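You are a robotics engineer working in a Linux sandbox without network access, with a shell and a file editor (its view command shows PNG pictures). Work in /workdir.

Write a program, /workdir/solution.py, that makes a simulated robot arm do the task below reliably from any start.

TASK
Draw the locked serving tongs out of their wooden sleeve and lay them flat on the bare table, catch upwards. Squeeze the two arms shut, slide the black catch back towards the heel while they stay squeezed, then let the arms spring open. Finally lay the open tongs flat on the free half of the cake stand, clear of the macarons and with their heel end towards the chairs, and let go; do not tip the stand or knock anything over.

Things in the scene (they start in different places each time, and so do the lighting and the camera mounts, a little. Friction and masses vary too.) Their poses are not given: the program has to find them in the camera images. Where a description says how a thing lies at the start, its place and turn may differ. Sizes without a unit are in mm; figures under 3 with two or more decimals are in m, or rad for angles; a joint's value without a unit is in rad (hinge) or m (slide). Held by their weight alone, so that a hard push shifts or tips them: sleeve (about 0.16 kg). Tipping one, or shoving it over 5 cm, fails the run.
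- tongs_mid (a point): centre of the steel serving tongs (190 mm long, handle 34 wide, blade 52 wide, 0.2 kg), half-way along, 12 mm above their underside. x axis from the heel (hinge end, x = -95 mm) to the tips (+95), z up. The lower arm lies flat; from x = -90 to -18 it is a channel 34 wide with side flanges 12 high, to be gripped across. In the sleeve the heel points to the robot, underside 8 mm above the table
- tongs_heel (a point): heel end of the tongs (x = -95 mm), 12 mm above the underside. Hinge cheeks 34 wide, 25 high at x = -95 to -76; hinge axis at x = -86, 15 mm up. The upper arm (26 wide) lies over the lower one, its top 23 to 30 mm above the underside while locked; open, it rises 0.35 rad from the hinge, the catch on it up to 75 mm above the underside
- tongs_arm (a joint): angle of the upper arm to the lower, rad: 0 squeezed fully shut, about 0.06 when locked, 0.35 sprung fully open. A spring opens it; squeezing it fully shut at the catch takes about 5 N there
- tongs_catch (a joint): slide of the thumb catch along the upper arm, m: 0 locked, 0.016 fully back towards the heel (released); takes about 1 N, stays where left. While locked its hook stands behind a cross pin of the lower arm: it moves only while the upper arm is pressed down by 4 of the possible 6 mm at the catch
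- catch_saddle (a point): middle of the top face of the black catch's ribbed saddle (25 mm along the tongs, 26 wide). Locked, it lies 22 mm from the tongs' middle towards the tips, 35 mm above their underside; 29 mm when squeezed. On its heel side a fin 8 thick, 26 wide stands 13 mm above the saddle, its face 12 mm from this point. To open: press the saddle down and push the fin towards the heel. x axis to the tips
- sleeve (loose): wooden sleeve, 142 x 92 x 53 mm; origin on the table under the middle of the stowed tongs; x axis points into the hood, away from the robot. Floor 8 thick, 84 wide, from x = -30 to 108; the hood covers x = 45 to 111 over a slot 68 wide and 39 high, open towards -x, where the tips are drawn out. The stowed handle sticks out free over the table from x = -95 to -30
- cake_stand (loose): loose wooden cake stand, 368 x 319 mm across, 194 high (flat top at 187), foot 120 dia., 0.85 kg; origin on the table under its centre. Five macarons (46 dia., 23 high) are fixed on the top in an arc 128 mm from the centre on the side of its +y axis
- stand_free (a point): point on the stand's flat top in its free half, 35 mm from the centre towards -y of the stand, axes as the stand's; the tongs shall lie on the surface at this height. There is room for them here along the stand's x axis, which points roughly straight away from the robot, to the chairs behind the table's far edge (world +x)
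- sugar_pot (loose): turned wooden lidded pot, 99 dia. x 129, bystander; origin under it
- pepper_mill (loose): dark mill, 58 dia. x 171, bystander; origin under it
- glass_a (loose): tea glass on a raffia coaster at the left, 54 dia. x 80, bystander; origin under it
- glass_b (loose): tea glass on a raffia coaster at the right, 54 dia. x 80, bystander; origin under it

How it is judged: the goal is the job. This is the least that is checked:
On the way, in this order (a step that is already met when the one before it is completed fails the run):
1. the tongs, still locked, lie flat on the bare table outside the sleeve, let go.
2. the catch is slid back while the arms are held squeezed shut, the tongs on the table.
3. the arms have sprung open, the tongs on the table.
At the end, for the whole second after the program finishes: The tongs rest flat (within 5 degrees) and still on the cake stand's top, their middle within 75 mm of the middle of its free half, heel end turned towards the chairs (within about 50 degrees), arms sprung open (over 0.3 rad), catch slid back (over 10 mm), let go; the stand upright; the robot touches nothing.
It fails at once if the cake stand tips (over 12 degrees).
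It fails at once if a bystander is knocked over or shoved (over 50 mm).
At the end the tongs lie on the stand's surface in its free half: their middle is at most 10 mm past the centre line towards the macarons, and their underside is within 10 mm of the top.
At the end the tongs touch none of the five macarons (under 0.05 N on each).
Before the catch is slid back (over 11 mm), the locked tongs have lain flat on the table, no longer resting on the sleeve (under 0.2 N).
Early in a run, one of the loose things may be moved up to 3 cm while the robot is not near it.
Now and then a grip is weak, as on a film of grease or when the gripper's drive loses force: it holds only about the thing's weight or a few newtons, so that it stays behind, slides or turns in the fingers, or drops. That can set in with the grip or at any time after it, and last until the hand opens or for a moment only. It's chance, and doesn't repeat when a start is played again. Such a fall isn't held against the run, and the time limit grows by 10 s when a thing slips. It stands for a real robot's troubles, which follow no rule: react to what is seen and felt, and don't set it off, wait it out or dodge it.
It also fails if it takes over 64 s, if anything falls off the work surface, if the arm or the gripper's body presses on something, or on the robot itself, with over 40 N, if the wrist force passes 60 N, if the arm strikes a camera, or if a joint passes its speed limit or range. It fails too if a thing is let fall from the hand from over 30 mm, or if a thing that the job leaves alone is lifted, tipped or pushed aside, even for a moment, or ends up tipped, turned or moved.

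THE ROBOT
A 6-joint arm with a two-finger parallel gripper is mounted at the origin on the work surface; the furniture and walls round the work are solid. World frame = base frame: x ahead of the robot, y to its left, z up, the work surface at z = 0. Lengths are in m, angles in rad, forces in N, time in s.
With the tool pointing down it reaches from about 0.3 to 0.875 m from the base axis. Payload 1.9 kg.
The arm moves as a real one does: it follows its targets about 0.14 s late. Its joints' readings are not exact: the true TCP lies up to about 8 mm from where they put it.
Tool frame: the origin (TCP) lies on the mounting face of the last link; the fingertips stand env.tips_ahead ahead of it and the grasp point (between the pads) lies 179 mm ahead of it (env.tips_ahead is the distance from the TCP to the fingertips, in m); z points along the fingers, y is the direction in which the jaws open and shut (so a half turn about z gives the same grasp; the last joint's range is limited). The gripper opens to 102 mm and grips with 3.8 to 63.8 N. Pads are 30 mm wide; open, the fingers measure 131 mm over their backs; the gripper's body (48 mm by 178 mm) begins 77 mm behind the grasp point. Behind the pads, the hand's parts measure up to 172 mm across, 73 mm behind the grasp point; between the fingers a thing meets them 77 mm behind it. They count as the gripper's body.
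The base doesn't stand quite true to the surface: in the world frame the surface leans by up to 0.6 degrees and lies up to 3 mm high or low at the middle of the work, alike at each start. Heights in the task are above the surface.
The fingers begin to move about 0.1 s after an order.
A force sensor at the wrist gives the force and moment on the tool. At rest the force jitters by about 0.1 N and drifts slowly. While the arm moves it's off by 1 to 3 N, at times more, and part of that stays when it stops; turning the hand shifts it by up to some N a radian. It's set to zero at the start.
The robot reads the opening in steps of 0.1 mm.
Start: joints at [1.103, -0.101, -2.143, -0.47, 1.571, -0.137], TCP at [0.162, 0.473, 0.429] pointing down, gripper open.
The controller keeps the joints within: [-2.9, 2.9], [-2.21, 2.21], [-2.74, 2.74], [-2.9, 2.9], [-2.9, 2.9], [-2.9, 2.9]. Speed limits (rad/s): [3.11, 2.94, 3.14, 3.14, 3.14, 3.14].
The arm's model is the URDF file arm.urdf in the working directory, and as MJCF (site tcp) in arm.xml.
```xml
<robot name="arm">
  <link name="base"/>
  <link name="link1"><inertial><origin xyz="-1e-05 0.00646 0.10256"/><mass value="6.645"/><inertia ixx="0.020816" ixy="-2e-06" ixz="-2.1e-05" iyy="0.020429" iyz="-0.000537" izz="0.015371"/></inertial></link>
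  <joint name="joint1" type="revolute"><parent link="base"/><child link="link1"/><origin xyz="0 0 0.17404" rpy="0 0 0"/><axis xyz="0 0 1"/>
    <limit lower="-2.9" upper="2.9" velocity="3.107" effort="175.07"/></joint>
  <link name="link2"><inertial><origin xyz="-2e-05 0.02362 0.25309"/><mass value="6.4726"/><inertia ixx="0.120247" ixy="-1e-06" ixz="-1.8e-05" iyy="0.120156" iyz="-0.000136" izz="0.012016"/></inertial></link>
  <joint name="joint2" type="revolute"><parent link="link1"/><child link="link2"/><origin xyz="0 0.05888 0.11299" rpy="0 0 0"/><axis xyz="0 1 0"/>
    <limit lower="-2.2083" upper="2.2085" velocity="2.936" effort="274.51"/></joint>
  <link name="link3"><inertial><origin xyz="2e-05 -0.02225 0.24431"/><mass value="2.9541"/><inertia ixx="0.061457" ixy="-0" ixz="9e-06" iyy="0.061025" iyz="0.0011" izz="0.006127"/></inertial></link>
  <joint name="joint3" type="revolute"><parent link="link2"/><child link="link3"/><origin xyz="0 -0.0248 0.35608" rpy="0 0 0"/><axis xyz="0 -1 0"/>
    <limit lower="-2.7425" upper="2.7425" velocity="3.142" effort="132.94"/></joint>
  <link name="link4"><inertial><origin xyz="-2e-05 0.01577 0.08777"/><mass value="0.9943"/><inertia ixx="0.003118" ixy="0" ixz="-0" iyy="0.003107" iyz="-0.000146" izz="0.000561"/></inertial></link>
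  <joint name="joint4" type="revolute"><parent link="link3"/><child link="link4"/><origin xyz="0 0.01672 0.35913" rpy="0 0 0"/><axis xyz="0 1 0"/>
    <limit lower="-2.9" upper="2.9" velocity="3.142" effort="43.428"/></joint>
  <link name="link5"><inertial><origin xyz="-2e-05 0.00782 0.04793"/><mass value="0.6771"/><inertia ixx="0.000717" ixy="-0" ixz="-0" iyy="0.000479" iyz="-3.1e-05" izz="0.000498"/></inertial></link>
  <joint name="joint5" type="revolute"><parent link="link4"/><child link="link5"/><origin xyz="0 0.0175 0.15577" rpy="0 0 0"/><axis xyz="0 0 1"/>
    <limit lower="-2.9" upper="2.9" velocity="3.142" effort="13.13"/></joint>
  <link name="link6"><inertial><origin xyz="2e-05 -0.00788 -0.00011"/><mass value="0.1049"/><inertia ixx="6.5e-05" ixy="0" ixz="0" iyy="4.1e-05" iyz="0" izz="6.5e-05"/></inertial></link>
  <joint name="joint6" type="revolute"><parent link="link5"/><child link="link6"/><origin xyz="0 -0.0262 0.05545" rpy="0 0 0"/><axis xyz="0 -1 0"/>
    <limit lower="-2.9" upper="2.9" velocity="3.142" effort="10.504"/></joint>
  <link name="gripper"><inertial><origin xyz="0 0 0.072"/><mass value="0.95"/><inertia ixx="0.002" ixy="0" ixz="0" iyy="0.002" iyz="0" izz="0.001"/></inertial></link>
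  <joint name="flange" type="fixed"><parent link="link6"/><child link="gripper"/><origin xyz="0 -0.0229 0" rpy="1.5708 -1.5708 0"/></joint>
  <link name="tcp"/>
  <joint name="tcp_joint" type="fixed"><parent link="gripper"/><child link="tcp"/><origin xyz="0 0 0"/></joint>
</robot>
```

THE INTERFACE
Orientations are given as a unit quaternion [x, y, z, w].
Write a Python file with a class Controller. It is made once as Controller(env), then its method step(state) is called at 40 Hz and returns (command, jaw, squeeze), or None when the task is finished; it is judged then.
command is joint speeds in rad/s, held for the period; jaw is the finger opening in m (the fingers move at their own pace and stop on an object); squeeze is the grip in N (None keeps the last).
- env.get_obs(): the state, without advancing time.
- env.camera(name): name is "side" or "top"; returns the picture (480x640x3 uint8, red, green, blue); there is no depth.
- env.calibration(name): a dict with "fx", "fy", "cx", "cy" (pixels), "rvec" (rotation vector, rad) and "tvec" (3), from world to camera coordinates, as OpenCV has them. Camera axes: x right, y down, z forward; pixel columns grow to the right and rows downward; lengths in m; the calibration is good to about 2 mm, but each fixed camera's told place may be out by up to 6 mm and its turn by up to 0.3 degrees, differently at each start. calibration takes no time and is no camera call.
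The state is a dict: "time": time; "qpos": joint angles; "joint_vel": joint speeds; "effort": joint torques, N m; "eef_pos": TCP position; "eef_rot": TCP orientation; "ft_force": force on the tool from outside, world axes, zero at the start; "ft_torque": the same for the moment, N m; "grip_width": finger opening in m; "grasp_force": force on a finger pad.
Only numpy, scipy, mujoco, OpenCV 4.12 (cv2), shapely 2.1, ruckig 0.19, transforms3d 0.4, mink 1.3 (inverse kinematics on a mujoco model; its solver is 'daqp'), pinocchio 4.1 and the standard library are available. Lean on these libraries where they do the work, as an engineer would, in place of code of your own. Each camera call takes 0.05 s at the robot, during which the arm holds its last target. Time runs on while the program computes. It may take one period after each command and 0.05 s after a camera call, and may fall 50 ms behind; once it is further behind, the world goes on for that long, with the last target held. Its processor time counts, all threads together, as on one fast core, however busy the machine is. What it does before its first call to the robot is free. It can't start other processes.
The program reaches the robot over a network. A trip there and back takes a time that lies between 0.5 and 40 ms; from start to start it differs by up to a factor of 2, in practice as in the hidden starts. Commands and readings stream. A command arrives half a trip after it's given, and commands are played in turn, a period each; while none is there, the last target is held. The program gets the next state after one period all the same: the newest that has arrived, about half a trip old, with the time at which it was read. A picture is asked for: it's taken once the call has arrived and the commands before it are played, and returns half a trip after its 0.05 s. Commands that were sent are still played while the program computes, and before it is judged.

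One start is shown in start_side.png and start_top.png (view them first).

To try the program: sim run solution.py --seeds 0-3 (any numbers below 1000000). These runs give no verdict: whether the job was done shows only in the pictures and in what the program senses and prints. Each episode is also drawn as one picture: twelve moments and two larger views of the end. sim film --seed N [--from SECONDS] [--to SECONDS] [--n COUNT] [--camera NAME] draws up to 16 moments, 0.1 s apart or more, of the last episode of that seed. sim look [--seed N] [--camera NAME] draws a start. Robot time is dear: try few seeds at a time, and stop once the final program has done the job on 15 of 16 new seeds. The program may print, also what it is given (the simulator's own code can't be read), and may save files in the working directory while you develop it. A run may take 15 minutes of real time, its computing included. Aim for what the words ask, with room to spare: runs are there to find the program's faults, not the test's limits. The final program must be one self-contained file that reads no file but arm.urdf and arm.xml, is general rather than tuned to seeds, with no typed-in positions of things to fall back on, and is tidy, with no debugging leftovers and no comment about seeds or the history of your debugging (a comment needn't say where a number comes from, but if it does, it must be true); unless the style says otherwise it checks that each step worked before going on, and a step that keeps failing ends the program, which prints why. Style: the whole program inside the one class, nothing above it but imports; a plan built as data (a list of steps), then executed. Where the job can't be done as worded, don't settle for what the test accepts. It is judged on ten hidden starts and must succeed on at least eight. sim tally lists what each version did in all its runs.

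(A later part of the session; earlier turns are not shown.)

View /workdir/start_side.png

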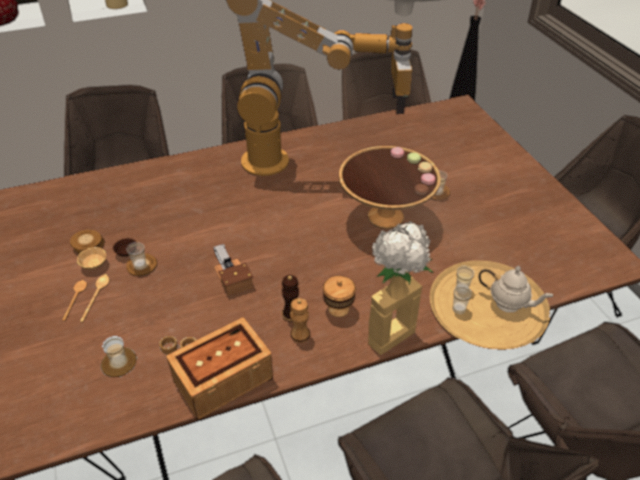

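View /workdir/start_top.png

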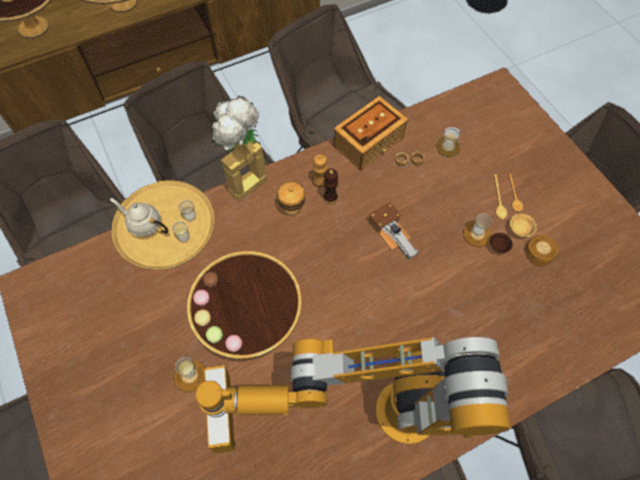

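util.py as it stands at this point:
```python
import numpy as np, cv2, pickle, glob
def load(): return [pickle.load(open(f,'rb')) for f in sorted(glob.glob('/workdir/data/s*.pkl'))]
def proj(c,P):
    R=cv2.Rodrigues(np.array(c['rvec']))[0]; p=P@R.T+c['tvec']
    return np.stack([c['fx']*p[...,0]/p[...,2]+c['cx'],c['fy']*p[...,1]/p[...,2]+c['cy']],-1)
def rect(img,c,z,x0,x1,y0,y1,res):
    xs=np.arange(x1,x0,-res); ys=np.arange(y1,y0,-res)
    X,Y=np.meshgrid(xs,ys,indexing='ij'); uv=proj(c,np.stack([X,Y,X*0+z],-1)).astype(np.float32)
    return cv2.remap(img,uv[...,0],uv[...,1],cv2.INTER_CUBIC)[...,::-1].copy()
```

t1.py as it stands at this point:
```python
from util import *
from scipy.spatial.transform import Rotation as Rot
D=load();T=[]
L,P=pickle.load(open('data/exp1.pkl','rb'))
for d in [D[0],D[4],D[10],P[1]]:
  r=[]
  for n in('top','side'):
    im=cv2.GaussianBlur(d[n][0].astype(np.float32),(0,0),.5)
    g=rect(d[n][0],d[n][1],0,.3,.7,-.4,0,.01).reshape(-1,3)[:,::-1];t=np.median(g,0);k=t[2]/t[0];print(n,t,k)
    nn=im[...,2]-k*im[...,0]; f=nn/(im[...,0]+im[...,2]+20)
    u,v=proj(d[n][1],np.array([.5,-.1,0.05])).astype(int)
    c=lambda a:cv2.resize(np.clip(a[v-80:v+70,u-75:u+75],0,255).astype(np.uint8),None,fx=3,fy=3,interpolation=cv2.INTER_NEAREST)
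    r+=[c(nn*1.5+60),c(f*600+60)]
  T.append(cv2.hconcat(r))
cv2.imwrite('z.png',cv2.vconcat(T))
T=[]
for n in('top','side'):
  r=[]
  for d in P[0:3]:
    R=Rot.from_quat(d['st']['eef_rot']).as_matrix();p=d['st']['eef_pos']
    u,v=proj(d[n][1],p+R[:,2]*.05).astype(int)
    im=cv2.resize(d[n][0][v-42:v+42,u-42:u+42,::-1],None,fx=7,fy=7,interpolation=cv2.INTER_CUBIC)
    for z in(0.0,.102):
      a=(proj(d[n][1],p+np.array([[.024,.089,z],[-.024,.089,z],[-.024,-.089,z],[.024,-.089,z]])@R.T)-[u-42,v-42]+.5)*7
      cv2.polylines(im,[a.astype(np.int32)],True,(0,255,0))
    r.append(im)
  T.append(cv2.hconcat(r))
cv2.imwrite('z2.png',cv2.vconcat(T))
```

```bash
cd /workdir; cat > solution.py <<'E'
import itertools
import types

import cv2
import mink
import mujoco
import numpy as np
import ruckig
from scipy.optimize import least_squares
from scipy.spatial.transform import Rotation


class Controller:
    """Draws the tongs from their sleeve, unlocks them on the table and serves them on the stand."""

    class Fault(Exception):
        """A step did not work; the message says why."""

    DT = 0.025
    LAG = 0.17
    CAMERAS = ("top", "side")

    # Shapes are boxes (x0, x1, half width, z0, z1) in mm.
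    HINGE = np.array([-0.086, 0.0, 0.015])
    LOCKED, OPEN, CATCH_TRAVEL = 0.06, 0.35, 0.016
    LOWER_ARM = [(25, 95, 26, 0, 4), (-18, 25, 15, 0, 8), (-90, -18, 17, 0, 12), (-95, -76, 17, 0, 25)]
    UPPER_ARM = [(-90, 25, 13, 14, 23), (25, 95, 26, 16, 20)]
    CATCH = [(10, 35, 13, 23, 29), (2, 10, 13, 23, 42)]
    SLEEVE_FLOOR, SLEEVE_HOOD = (-30, 108, 42, 0, 8), (45, 111, 46, 0, 53)
    FLOOR_HEIGHT, SADDLE_LOCKED, SADDLE_SHUT = 0.008, 0.035, 0.029
    STAND_TOP, STAND_RIM, STAND_RADIUS, MACARON_ARC = 0.187, 0.194, 0.16, 0.128
    STEEL_TOP, STEEL_SIDE, BLACK, WOOD, NOTHING = np.r_[255 * np.eye(4), np.zeros((1, 4))].tolist()

    GRIP_X, TIP_GAP, SQUEEZE = -0.052, 0.002, 55.0
    JAW_WIDE, JAW_NEAR = 0.102, 0.066

    def __init__(self, env):
        cv2.setNumThreads(1)
        self.env = env
        self.model = mujoco.MjModel.from_xml_path("arm.xml")
        self.solver = mink.Configuration(self.model)
        self.measured = mink.Configuration(self.model)
        self.tip_task = mink.FrameTask("tcp", "site", 1.0, 1.0)
        self.camera_shift = {name: np.zeros(3) for name in self.CAMERAS}
        self.state = self.joints = self.pose = None
        self.rate, self.accel = np.zeros(4), np.zeros(4)
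        self.jaw, self.squeeze = self.JAW_WIDE, self.SQUEEZE
        self.tongs = self.sleeve = self.stand = None
        self.table_z = 0.0
        self.program = self.run()

    # ---------------------------------------------------------------- robot

    def step(self, state):
        self.state = state
        if self.joints is None:
            self.joints, self.pose = state["qpos"].copy(), self.fingertips()
        if next(self.program, "finished") == "finished":
            return None
        target = self.solve_joints(self.pose, self.joints)
        speeds = (target - self.joints) / self.DT
        speeds /= max(1.0, np.abs(speeds).max() / 2.5)
        self.joints = self.joints + speeds * self.DT
        return speeds, self.jaw, self.squeeze

    def solve_joints(self, pose, seed, rounds=2):
        turn = Rotation.from_euler("ZX", [pose[3], np.pi]).as_matrix()
        self.tip_task.set_target(mink.SE3.from_rotation_and_translation(
            mink.SO3.from_matrix(turn), pose[:3] + [0, 0, self.env.tips_ahead]))
        self.solver.update(seed)
        for _ in range(rounds):
            speeds = mink.solve_ik(self.solver, [self.tip_task], 1.0, "daqp", 1e-6, limits=[])
            self.solver.integrate_inplace(speeds, 1.0)
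        return self.solver.q.copy()

    def hand_turn(self):
        return Rotation.from_quat(self.state["eef_rot"]).as_matrix()

    def fingertips(self):
        turn = self.hand_turn()
        tips = self.state["eef_pos"] + turn[:, 2] * self.env.tips_ahead
        return np.r_[tips, np.arctan2(turn[1, 0], turn[0, 0])]

    def wait(self, seconds):
        for _ in range(round(seconds / self.DT)):
            yield

    def move(self, goal, speed=0.45, blend=0.0, until=None, turn_speed=1.6, accel=1.2):
        otg, now, out = ruckig.Ruckig(4, self.DT), ruckig.InputParameter(4), ruckig.OutputParameter(4)
        now.current_position, now.current_velocity, now.current_acceleration = self.pose, self.rate, self.accel
        now.target_position = goal
        now.max_velocity = [speed] * 3 + [turn_speed]
        now.max_acceleration = [accel] * 3 + [4.0]
        now.max_jerk = [8.0] * 3 + [30.0]
        now.synchronization = ruckig.Synchronization.Phase
        while True:
            result = otg.update(now, out)
            out.pass_to_input(now)
            self.pose, self.rate, self.accel = map(np.array, (out.new_position, out.new_velocity, out.new_acceleration))
            yield
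            if until is not None and until():
                return True
            if result != ruckig.Result.Working or np.linalg.norm((self.pose - goal)[:3]) < blend:
                return False

    def at_height(self, z):
        return np.r_[self.pose[:2], z, self.pose[3]]

    def average_wrench(self, seconds=0.15):
        samples = []
        for _ in self.wait(seconds):
            yield
            samples.append(np.r_[self.state["ft_force"], self.state["ft_torque"]])
        return np.mean(samples, axis=0)

    def touch_down(self, lowest, force, speed, zero):
        touched = yield from self.move(self.at_height(lowest), speed,
                                       until=lambda: self.state["ft_force"][2] - zero > force)
        if not touched:
            raise self.Fault("felt no contact on the way down")
        self.rate, self.accel = np.zeros(4), np.zeros(4)
        self.pose[2] += speed * self.LAG
        return self.fingertips()[2]

    # ---------------------------------------------------------------- pictures

    @staticmethod
    def heading(yaw):
        return np.array([np.cos(yaw), np.sin(yaw), 0.0])

    @staticmethod
    def corners(box):
        x0, x1, half, z0, z1 = box
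        return np.array(list(itertools.product((x0, x1), (-half, half), (z0, z1)))) / 1000

    def project(self, view, points, shift=0.0):
        p = (points + self.camera_shift[view.name] + shift) @ view.turn.T + view.origin
        return p[..., :2] / p[..., 2:] * view.focal + view.centre

    def take_picture(self, name):
        image = self.env.camera(name).astype(np.float32)
        lens = self.env.calibration(name)
        view = types.SimpleNamespace(
            name=name, image=image, turn=cv2.Rodrigues(np.asarray(lens["rvec"], float))[0],
            origin=np.asarray(lens["tvec"], float), focal=np.array([lens["fx"], lens["fy"]]),
            centre=np.array([lens["cx"], lens["cy"]]))
        view.eye = -view.turn.T @ view.origin
        wood = np.median(self.plan_view(view, image, self.work_grid(0.03), 0.0).reshape(-1, 3), axis=0)
        red, blue = image[..., 0], image[..., 2]
        ratio = wood[2] / wood[0]
        excess = (blue - ratio * red) / (1 - ratio)
        view.shine = excess / 255
        view.grey = excess / ((red + blue) / 2 + 10)
        view.wood = wood
        view.arm, view.robot = self.robot_masks(view)
        return view

    @staticmethod
    def work_grid(step):
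        return np.stack(np.meshgrid(np.arange(0.15, 0.9, step), np.arange(-0.6, 0.6, step), indexing="ij"), -1)

    def plan_view(self, view, layer, points, z):
        pixels = self.project(view, np.dstack([points, np.full(points.shape[:2], z)])).astype(np.float32)
        return cv2.remap(layer, pixels, None, cv2.INTER_LINEAR)

    def fill_hull(self, canvas, pixels, value):
        cv2.fillConvexPoly(canvas, cv2.convexHull(np.round(pixels * 16).astype(np.int32)), value, shift=4)

    def robot_masks(self, view):
        self.measured.update(self.state["qpos"])
        data = self.measured.data
        joints, axes = data.xanchor, data.xaxis
        tcp, turn = self.state["eef_pos"], self.hand_turn()
        capsules = [(np.zeros(3), joints[0], 0.085), (joints[1], joints[2], 0.075), (joints[2], joints[3], 0.06),
                    (joints[3], joints[4], 0.04), (joints[4], joints[4] + 0.06 * axes[4], 0.04),
                    (tcp, tcp - 0.075 * turn[:, 2], 0.04)]
        capsules += [(joints[i] - back * axes[1], joints[i] + front * axes[1], radius)
                     for i, back, front, radius in ((1, 0.1, 0.06, 0.1), (2, 0.08, 0.06, 0.08), (3, 0.07, 0.03, 0.06))]
        arm = np.zeros(view.grey.shape, np.uint8)
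        for a, b, radius in capsules:
            ends = self.project(view, np.array([a, b]))
            depth = min((view.turn @ p + view.origin)[2] for p in (a, b))
            cv2.line(arm, *np.round(ends).astype(int).tolist(), 1, int(2 * radius * view.focal[0] / depth) + 1)
        robot = arm.copy()
        finger = self.state["grip_width"] / 2 + 0.008
        for box, side in (((-28, 28, 93, -4, 110), 0), ((-18, 18, 12, 100, 194), finger), ((-18, 18, 12, 100, 194), -finger)):
            self.fill_hull(robot, self.project(view, (self.corners(box) + [0, side, 0]) @ turn.T + tcp), 1)
        return arm > 0, robot > 0

    def render(self, view, window, solids, shift=0.0):
        """Share of each pixel of the window that each of the four materials covers."""
        fine = 4
        left, top, width, height = window
        canvas = np.zeros((height * fine, width * fine, 4), np.uint8)
        for points, material in solids:
            self.fill_hull(canvas, (self.project(view, points, shift) - [left - 0.5, top - 0.5]) * fine - 0.5, material)
        cover = cv2.resize(canvas, (width, height), interpolation=cv2.INTER_AREA).astype(np.float32) / 255
        return cv2.GaussianBlur(cover, (0, 0), 0.7)

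    def match(self, views, hidden, solids_at, start, steps, margin=7, rounds=8):
        """Fits a model's parameters to the pictures; returns them and the share of the contrast explained."""
        patches = []
        for view, mask in zip(views, hidden):
            near = np.zeros(mask.shape, np.uint8)
            for points, _ in solids_at(start):
                self.fill_hull(near, self.project(view, points), 1)
            near = cv2.dilate(near, cv2.getStructuringElement(cv2.MORPH_ELLIPSE, (2 * margin + 1,) * 2))
            whole = near.sum()
            near[mask] = 0
            if near.sum() > 0.3 * whole:
                window = left, top, width, height = cv2.boundingRect(near)
                used = near[top:top + height, left:left + width] > 0
                seen = np.stack([np.clip(view.grey[near > 0], -0.15, 1.0), view.shine[near > 0]], -1)
                patches.append((view, window, used, seen))
        if not patches:
            return start, 0.0

        def misfit(x):
            solids, errors = solids_at(start + x * steps), []
            for view, window, used, seen in patches:
                cover = np.c_[self.render(view, window, solids)[used], np.ones(len(seen))]
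                shades = np.linalg.solve(cover.T @ cover + 1e-2 * np.eye(5), cover.T @ seen)
                errors.append((cover @ shades - seen).ravel())
            return np.concatenate(errors)

        def slopes(x):
            return np.stack([misfit(x + d) - misfit(x - d) for d in np.eye(len(x)) / 2], -1)

        fit = least_squares(misfit, np.zeros(len(start)), slopes, loss="soft_l1", f_scale=0.15,
                            max_nfev=rounds, ftol=3e-3, xtol=1e-2, x_scale=4.0)
        contrast = sum(((seen - seen.mean(0)) ** 2).sum() for *_, seen in patches)
        return start + fit.x * steps, 1 - (fit.fun ** 2).sum() / contrast

    def register(self, view):
        """Corrects a camera so that it shows the hand's white top where the joints put it."""
        tcp, turn = self.state["eef_pos"], self.hand_turn()
        shapes = [((-24, 24, 89, 0, 102), self.WOOD), ((-24, 24, 89, 0, 0), self.STEEL_SIDE),
                  ((-22, 22, 84, 0, 0), self.STEEL_TOP), ((-33, 33, 36, -12, 0), self.BLACK)]
        across = np.linalg.svd((tcp - view.eye)[None])[2][1:]

        def solids_at(x):
            return [(self.corners(box) @ turn.T + tcp + x @ across, material) for box, material in shapes]

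        outside = np.ones(view.arm.shape, np.uint8)
        self.fill_hull(outside, self.project(view, self.corners((-45, 45, 110, -8, 15)) @ turn.T + tcp), 0)
        shift, score = self.match([view], [view.arm | (outside > 0)], solids_at, np.zeros(2), np.full(2, 0.002), rounds=12)
        self.camera_shift[view.name] = self.camera_shift[view.name] + shift @ across
        return score

    # ---------------------------------------------------------------- things

    def tongs_solids(self, tongs):
        turn = Rotation.from_euler("ZYX", [tongs["yaw"], tongs["pitch"], tongs["roll"]]).as_matrix()
        lift = Rotation.from_euler("Y", -tongs["arm"]).as_matrix()
        parts = [(self.corners(box), self.STEEL_TOP) for box in self.LOWER_ARM]
        upper = [(self.corners(box), self.STEEL_TOP) for box in self.UPPER_ARM]
        upper += [(self.corners(box) - [tongs["catch"], 0, 0], self.BLACK) for box in self.CATCH]
        parts += [((points - self.HINGE) @ lift.T + self.HINGE, material) for points, material in upper]
        solids = []
        for points, material in parts:
            points = points @ turn.T + [tongs["x"], tongs["y"], tongs["z"]]
            if material is self.STEEL_TOP:
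                solids += [(points, self.STEEL_SIDE), (points[1::2], material)]
            else:
                solids.append((points, material))
        return solids

    def sleeve_solids(self, sleeve):
        turn = Rotation.from_euler("Z", sleeve["yaw"]).as_matrix()
        origin = [sleeve["x"], sleeve["y"], sleeve["z"] - self.FLOOR_HEIGHT]
        return [(self.corners(box) @ turn.T + origin, material)
                for box, material in ((self.SLEEVE_FLOOR, self.WOOD), (self.SLEEVE_HOOD, self.NOTHING))]

    def fit_tongs(self, views, guess, free=("x", "y", "yaw"), stowed=False, rounds=8):
        def solids_at(x):
            tongs = {**guess, **dict(zip(free, x))}
            solids = self.tongs_solids(tongs)
            if stowed:
                floor, hood = self.sleeve_solids(tongs)
                return [floor, *solids, hood]
            return solids

        steps = np.array([0.03 if key in ("yaw", "pitch", "roll", "arm") else 0.002 for key in free])
        x, score = self.match(views, [view.robot for view in views], solids_at,
                              np.array([guess[key] for key in free]), steps, rounds=rounds)
        return {**guess, **dict(zip(free, x)), "score": score}

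    def grey_blobs(self, view, z):
        """Middle and long direction of each grey patch that is about as large as the tongs."""
        step = 0.005
        grid = self.work_grid(step)
        grey = np.where(view.robot, np.float32(0), view.grey)
        mask = cv2.GaussianBlur(self.plan_view(view, grey, grid, z), (0, 0), 1.0) > 0.45
        count, labels, stats, _ = cv2.connectedComponentsWithStats(mask.astype(np.uint8))
        for label in range(1, count):
            if 0.003 < stats[label, cv2.CC_STAT_AREA] * step ** 2 < 0.02:
                points = grid[labels == label]
                spread, axes = np.linalg.eigh(np.cov(points.T))
                if spread[1] > 0.028 ** 2 and spread[0] < 0.03 ** 2:
                    yield points.mean(0), np.arctan2(axes[1, 1], axes[0, 1])

    def find_stowed(self, views):
        fits = []
        for middle, yaw in self.grey_blobs(views[0], 0.025):
            if self.heading(yaw)[:2] @ middle < 0:
                yaw = self.wrap(yaw + np.pi)
            x, y = middle + 0.02 * self.heading(yaw)[:2]
            guess = dict(x=x, y=y, z=self.table_z + self.FLOOR_HEIGHT, yaw=yaw, pitch=0.0, roll=0.0, arm=self.LOCKED, catch=0.0)
            fits.append(self.fit_tongs(views[:1], guess, stowed=True))
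        return max(fits, key=lambda fit: fit["score"], default=None)

    def find_stand(self, view):
        step = 0.005
        grid = self.work_grid(step)
        green = view.image[..., 1]
        plan = np.log(self.plan_view(view, green, grid, self.table_z + self.STAND_RIM) + 10)
        plan = cv2.copyMakeBorder(plan, *[20] * 4, cv2.BORDER_REPLICATE)
        radius = np.hypot(*np.mgrid[-34:35, -34:35]) * step
        rim = np.abs(radius - (self.STAND_RADIUS - 0.003)) < 0.005
        plate = (np.abs(radius - (self.STAND_RADIUS - 0.017)) < 0.005) | (radius < 0.09)
        response = cv2.matchTemplate(plan, np.float32(rim / rim.sum() - plate / plate.sum()), cv2.TM_CCORR)
        row, column = np.unravel_index(response.argmax(), response.shape)
        centre = grid[0, 0] + (np.array([row, column]) + 14) * step
        angles = np.linspace(0, 2 * np.pi, 180, endpoint=False)
        circle = np.stack([np.cos(angles), np.sin(angles)], -1)
        ring = self.plan_view(view, green, centre + np.array([-0.006, 0, 0.006])[:, None, None] * circle + self.MACARON_ARC * circle,
                              self.table_z + self.STAND_TOP + 0.015).mean(0)
        covered = np.clip(ring / np.percentile(ring, 30) - 1.25, 0, 0.4)
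        side = covered @ circle
        return dict(centre=centre, yaw=self.wrap(np.arctan2(side[1], side[0]) - np.pi / 2), score=response.max(), macarons=np.linalg.norm(side) / 0.4 / 180)

    @staticmethod
    def wrap(angle):
        return (angle + np.pi) % (2 * np.pi) - np.pi

    def point_on(self, tongs, x, z):
        return np.array([tongs["x"], tongs["y"], tongs["z"] + z]) + x * self.heading(tongs["yaw"])

    # ---------------------------------------------------------------- job
    def look(self):
        yield from self.wait(0.45)
        views = [self.take_picture(name) for name in self.CAMERAS]
        for view in views:
            self.note('register', view.name, self.register(view), self.camera_shift[view.name])
        return views

    def note(self, *a): pass

    def run(self):
        view = self.take_picture("top")
        self.tongs = self.find_stowed([view]); self.stand = self.find_stand(view)
        self.note('start', self.tongs, self.stand)
        yield
        t = self.tongs
        yield from self.move(np.r_[0.33, 0.1, 0.27, t["yaw"] + 0.4], blend=0.1)
        yield from self.move(np.r_[self.point_on(t, -0.1, 0.25), t["yaw"]], blend=0.12)
        yield from self.move(np.r_[self.point_on(t, -0.15, 0.07), t["yaw"]])
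        views = yield from self.look()
        t = self.fit_tongs(views, t, ("x", "y", "z", "yaw"), True, 12); self.note('hover', t)
        yield
        yield from self.move(np.r_[self.point_on(t, -0.07, 0.06), t["yaw"]], blend=0.02)
        yield from self.move(np.r_[self.point_on(t, -0.07, -0.008 + 0.008), t["yaw"]], 0.15)
        yield from self.wait(0.3)
        zero = yield from self.average_wrench()
        self.table_z = yield from self.touch_down(t["z"] - 0.02, 2.0, 0.004, zero[2])
        self.note('table', self.table_z, t["z"] - 0.008)
        t = self.fit_tongs(views, dict(t, z=self.table_z + 0.008), stowed=True); self.note('refit', t)
        yield
        self.sleeve = dict(t)
        yield from self.move(self.at_height(t["z"] + self.TIP_GAP), 0.05, blend=0.002)
        yield from self.move(np.r_[self.point_on(t, self.GRIP_X, self.TIP_GAP), t["yaw"]], 0.08)
        yield from self.wait(0.5)
        self.note('close')
        self.jaw = 0.0
        yield from self.wait(0.7)
        yield from self.move(self.at_height(self.pose[2] + 0.003), 0.03)
        yield from self.wait(0.4)
        self.note('draw')
        yield from self.move(self.pose - np.r_[0.09 * self.heading(t["yaw"]), 0], 0.12, blend=0.02)
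        yield from self.move(self.pose - np.r_[0.08 * self.heading(t["yaw"]), 0] + [0, 0, 0.01, 0], 0.2, blend=0.02)
        t = dict(t, x=0.42, y=-0.2, z=self.table_z, yaw=np.pi / 2)
        yield from self.move(np.r_[self.point_on(t, self.GRIP_X, 0.02), t["yaw"]], 0.3)
        yield from self.move(np.r_[self.point_on(t, self.GRIP_X, 0.008), t["yaw"]], 0.1)
        yield from self.wait(0.3)
        zero = yield from self.average_wrench()
        self.note('set down')
        z = yield from self.touch_down(self.table_z - 0.005, 3.0, 0.005, zero[2])
        self.note('down at', z - self.TIP_GAP)
        self.jaw = self.JAW_NEAR
        yield from self.wait(0.4)
        yield from self.move(self.at_height(self.table_z + 0.1))
        self.jaw = 0.0
        views = yield from self.look()
        t = self.fit_tongs(views, t); self.note('laid', t)
        yield
        yield from self.move(np.r_[self.point_on(t, 0.032, 0.07), t["yaw"]], blend=0.01)
        yield from self.move(np.r_[self.point_on(t, 0.032, 0.043), t["yaw"]], 0.1)
        yield from self.wait(0.3)
        zero = yield from self.average_wrench()
        self.note('press')
        z = yield from self.touch_down(t["z"] + 0.02, 2.0, 0.012, zero[2]); self.note('saddle', z - t["z"])
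        z = yield from self.touch_down(t["z"] + 0.02, 8.0, 0.003, zero[2]); self.note('shut', z - t["z"])
        self.table_z = z - self.SADDLE_SHUT
        for i in range(70):
            self.pose[2] += self.DT * np.clip(1e-4 * (self.state["ft_force"][2] - zero[2] - 9.0), -0.001, 0.001)
            if 8 <= i < 64: self.pose[:3] -= self.heading(t["yaw"]) * 0.024 / 56
            yield
        self.note('spring')
        p = self.pose.copy()
        for a in np.linspace(0, 0.45, 60):
            self.pose = p + np.r_[self.heading(t["yaw"]) * (0.1045 * (np.cos(a) - 1) - 0.014 * np.sin(a)), 0] + [0, 0, 0.1045 * np.sin(a) + 0.014 * (np.cos(a) - 1), 0]
            yield
        yield from self.move(self.at_height(self.table_z + 0.11), blend=0.01)
        yield from self.move(np.r_[self.point_on(t, self.GRIP_X, 0.11), t["yaw"]])
        self.jaw = self.JAW_NEAR
        views = yield from self.look()
        t = self.fit_tongs(views, dict(t, z=self.table_z, arm=0.35, catch=0.016), ("x", "y", "yaw", "arm", "catch")); self.note('open', t)
        self.stand = self.find_stand(views[0]); self.note(self.stand)
        yield
        yield from self.move(np.r_[self.point_on(t, self.GRIP_X, 0.012), t["yaw"]], 0.2)
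        yield from self.move(np.r_[self.point_on(t, self.GRIP_X, self.TIP_GAP + 0.001), t["yaw"]], 0.03)
        yield from self.wait(0.4)
        self.note('close')
        self.jaw = 0.0
        yield from self.wait(0.6)
        self.note('lift')
        yield from self.move(self.at_height(self.table_z + 0.225), 0.3, blend=0.02)
        s = self.stand
        c = s["centre"] - 0.04 * self.heading(s["yaw"] + np.pi / 2)[:2]
        t = dict(t, x=c[0], y=c[1], z=self.table_z + self.STAND_TOP, yaw=np.pi + s["yaw"])
        yield from self.move(np.r_[self.point_on(t, self.GRIP_X, 0.04), t["yaw"]], 0.35)
        yield from self.move(np.r_[self.point_on(t, self.GRIP_X, 0.014), t["yaw"]], 0.1)
        yield from self.wait(0.3)
        zero = yield from self.average_wrench()
        self.note('set down')
        z = yield from self.touch_down(t["z"] - 0.012, 2.5, 0.005, zero[2]); self.note('stand at', z - t["z"])
        self.jaw = self.JAW_NEAR
        yield from self.wait(0.4)
        yield from self.move(self.at_height(t["z"] + 0.12))
        views = yield from self.look()
        t = self.fit_tongs(views, dict(t, z=z - 0.003), ("x", "y", "yaw", "arm", "catch")); self.note('served', t)
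        yield from self.move(np.r_[0.3, -0.2, 0.3, 1.5])
        views = yield from self.look()
E
cat > off.py <<'E'
from util import *
from solution import Controller
import time
np.set_printoptions(precision=4,suppress=True,linewidth=200)
class Env:
    tips_ahead=.1909
    def camera(s,n): return s.d[n][0]
    def calibration(s,n): return s.d[n][1]
def mk(d,c=None):
    if c is None: c=Controller(Env())
    c.env.d=d;c.state=d['st'];return c
def fmt(t): return {k:(round(float(v),4) if np.isscalar(v) else v) for k,v in t.items()}
def overlay(c,v,solids,r=45,k=5):
    u,w=c.project(v,np.concatenate([p for p,_ in solids])).mean(0).astype(int)
    im=cv2.resize(v.image[w-r:w+r,u-r:u+r,::-1].astype(np.uint8),None,fx=k,fy=k,interpolation=cv2.INTER_CUBIC)
    for p,m in solids:
        if len(p)==8: cv2.polylines(im,[cv2.convexHull(((c.project(v,p)-[u-r,w-r]+.5)*k).astype(np.int32))],True,(0,255,0))
    return im
E
cat > t2.py <<'E'
from off import *
T=[]
for d in load():
    c=mk(d);t0=time.time();V=[c.take_picture(n) for n in c.CAMERAS];t1=time.time();t=c.find_stowed(V);t2=time.time();s=c.find_stand(V[0]);t3=time.time()
    u=c.fit_tongs(V[1:],t,stowed=True,rounds=12)
    print('%.3f %.3f %.3f'%(t1-t0,t2-t1,t3-t2),np.array([t[k] for k in('x','y','yaw','score')]),np.array([u[k]-t[k] for k in('x','y','yaw')]),round(u['score'],3),fmt(s))
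    T+=[overlay(c,V[0],c.tongs_solids(t),35,4),overlay(c,V[1],c.tongs_solids(u),35,4)]
cv2.imwrite('z.png',cv2.vconcat([cv2.hconcat(T[i:i+6]) for i in range(0,24,6)]))
L,P=pickle.load(open('data/exp1.pkl','rb'));T=[]
for d in P:
    c=mk(d);V=[c.take_picture(n) for n in c.CAMERAS]
    for v in V:
        t0=time.time();print(v.name,round(c.register(v),3),c.camera_shift[v.name],round(time.time()-t0,3),end=' ')
        im=v.image[...,::-1].astype(np.uint8).copy();cv2.drawContours(im,cv2.findContours(v.robot.astype(np.uint8),0,1)[0],-1,(0,255,0));T.append(im)
    print(fmt(c.fit_tongs(V,c.find_stowed(V) or dict(x=.55,y=-.15,z=0,yaw=0,pitch=0,roll=0,arm=.06,catch=0),('x','y','z','yaw'),True,12)))
cv2.imwrite('z2.png',cv2.vconcat([cv2.hconcat(T[0:2]),cv2.hconcat(T[2:4])]))
E
python t2.py
```

View /workdir/z.png

View /workdir/z2.png

```text
0.020 0.041 0.019 [ 0.647  -0.2775  0.0621  0.8376] [ 0.0105 -0.0018 -0.0491] 0.908 {'centre': array([0.61, 0.21]), 'yaw': -0.2973, 'score': 0.6567, 'macarons': 0.2373}
0.012 0.041 0.006 [ 0.5537 -0.247  -0.4825  0.8284] [-0.008   0.0084  0.0178] 0.935 {'centre': array([0.6 , 0.22]), 'yaw': -0.0078, 'score': 0.6232, 'macarons': 0.2355}
0.007 0.045 0.007 [ 0.5576 -0.2702  0.2698  0.8849] [ 0.0093 -0.0146 -0.0332] 0.92 {'centre': array([0.61, 0.24]), 'yaw': -0.0608, 'score': 0.6352, 'macarons': 0.2493}
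0.008 0.061 0.006 [ 0.6061 -0.3434  0.2964  0.9009] [ 0.0048 -0.0001 -0.0651] 0.911 {'centre': array([0.565, 0.26 ]), 'yaw': 0.1167, 'score': 0.6137, 'macarons': 0.2341}
0.008 0.039 0.006 [ 0.5018 -0.1444 -0.1629  0.8265] [ 0.0029 -0.0037 -0.0234] 0.92 {'centre': array([0.585, 0.16 ]), 'yaw': -0.5185, 'score': 0.6928, 'macarons': 0.2457}
0.007 0.042 0.006 [ 0.6619 -0.1641 -0.2306  0.8191] [ 0.005   0.009  -0.0084] 0.903 {'centre': array([0.525, 0.305]), 'yaw': 0.0335, 'score': 0.5452, 'macarons': 0.2302}
0.008 0.042 0.005 [ 0.5843 -0.3002 -0.217   0.8546] [ 0.0113 -0.0063  0.0067] 0.905 {'centre': array([0.61, 0.15]), 'yaw': -0.3511, 'score': 0.7121, 'macarons': 0.2466}
0.007 0.046 0.005 [ 0.5055 -0.2383 -0.015   0.8689] [-0.0072 -0.0069 -0.0434] 0.902 {'centre': array([0.58, 0.33]), 'yaw': -1.9068, 'score': 0.6094, 'macarons': 0.2659}
0.008 0.043 0.006 [ 0.6297 -0.1876  0.11    0.8369] [-0.0011  0.0007 -0.0136] 0.927 {'centre': array([0.51 , 0.125]), 'yaw': 0.054, 'score': 0.5675, 'macarons': 0.2453}
0.007 0.053 0.006 [ 0.5329 -0.2898  0.2082  0.8429] [-0.0055 -0.0041 -0.0276] 0.936 {'centre': array([0.64 , 0.165]), 'yaw': 0.4247, 'score': 0.5984, 'macarons': 0.2374}
0.008 0.036 0.006 [ 0.4382 -0.306  -0.6401  0.8357] [ 0.0132 -0.005   0.0047] 0.918 {'centre': array([0.51, 0.36]), 'yaw': 0.1176, 'score': 0.6221, 'macarons': 0.2274}
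0.008 0.051 0.006 [ 0.5598 -0.1131  0.1647  0.8422] [-0.0003 -0.0056 -0.0289] 0.927 {'centre': array([0.565, 0.165]), 'yaw': -0.1794, 'score': 0.6696, 'macarons': 0.2424}
top 0.983 [ 0.0039 -0.002   0.0024] 0.022 side 0.0 [0. 0. 0.] 0.002 {'x': 0.5496, 'y': -0.1505, 'z': -0.0023, 'yaw': -0.0287, 'pitch': 0.0, 'roll': 0.0, 'arm': 0.06, 'catch': 0.0, 'score': 0.0088}
top 0.765 [ 0.0053 -0.0027  0.0029] 0.012 side 0.0 [0. 0. 0.] 0.002 {'x': 0.5562, 'y': -0.245, 'z': 0.0181, 'yaw': -0.4937, 'pitch': 0.0, 'roll': 0.0, 'arm': 0.06, 'catch': 0.0, 'score': 0.8782}
top 0.0 [0. 0. 0.] 0.001 side 0.0 [0. 0. 0.] 0.002 {'x': 0.5501, 'y': -0.15, 'z': -0.0011, 'yaw': 0.0019, 'pitch': 0.0, 'roll': 0.0, 'arm': 0.06, 'catch': 0.0, 'score': 0.0063}
top 0.0 [0. 0. 0.] 0.002 side 0.0 [0. 0. 0.] 0.002 {'x': 0.5505, 'y': -0.1507, 'z': -0.0009, 'yaw': -0.0145, 'pitch': 0.0, 'roll': 0.0, 'arm': 0.06, 'catch': 0.0, 'score': 0.0062}
top 0.767 [ 0.0052 -0.0028  0.0029] 0.015 side 0.0 [0. 0. 0.] 0.002 {'x': 0.556, 'y': -0.2448, 'z': 0.0187, 'yaw': -0.4984, 'pitch': 0.0, 'roll': 0.0, 'arm': 0.06, 'catch': 0.0, 'score': 0.8796}
top 0.0 [0. 0. 0.] 0.002 side 0.0 [0. 0. 0.] 0.002 {'x': 0.5609, 'y': -0.2477, 'z': 0.0239, 'yaw': -0.5175, 'pitch': 0.0, 'roll': 0.0, 'arm': 0.06, 'catch': 0.0, 'score': 0.866}
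```

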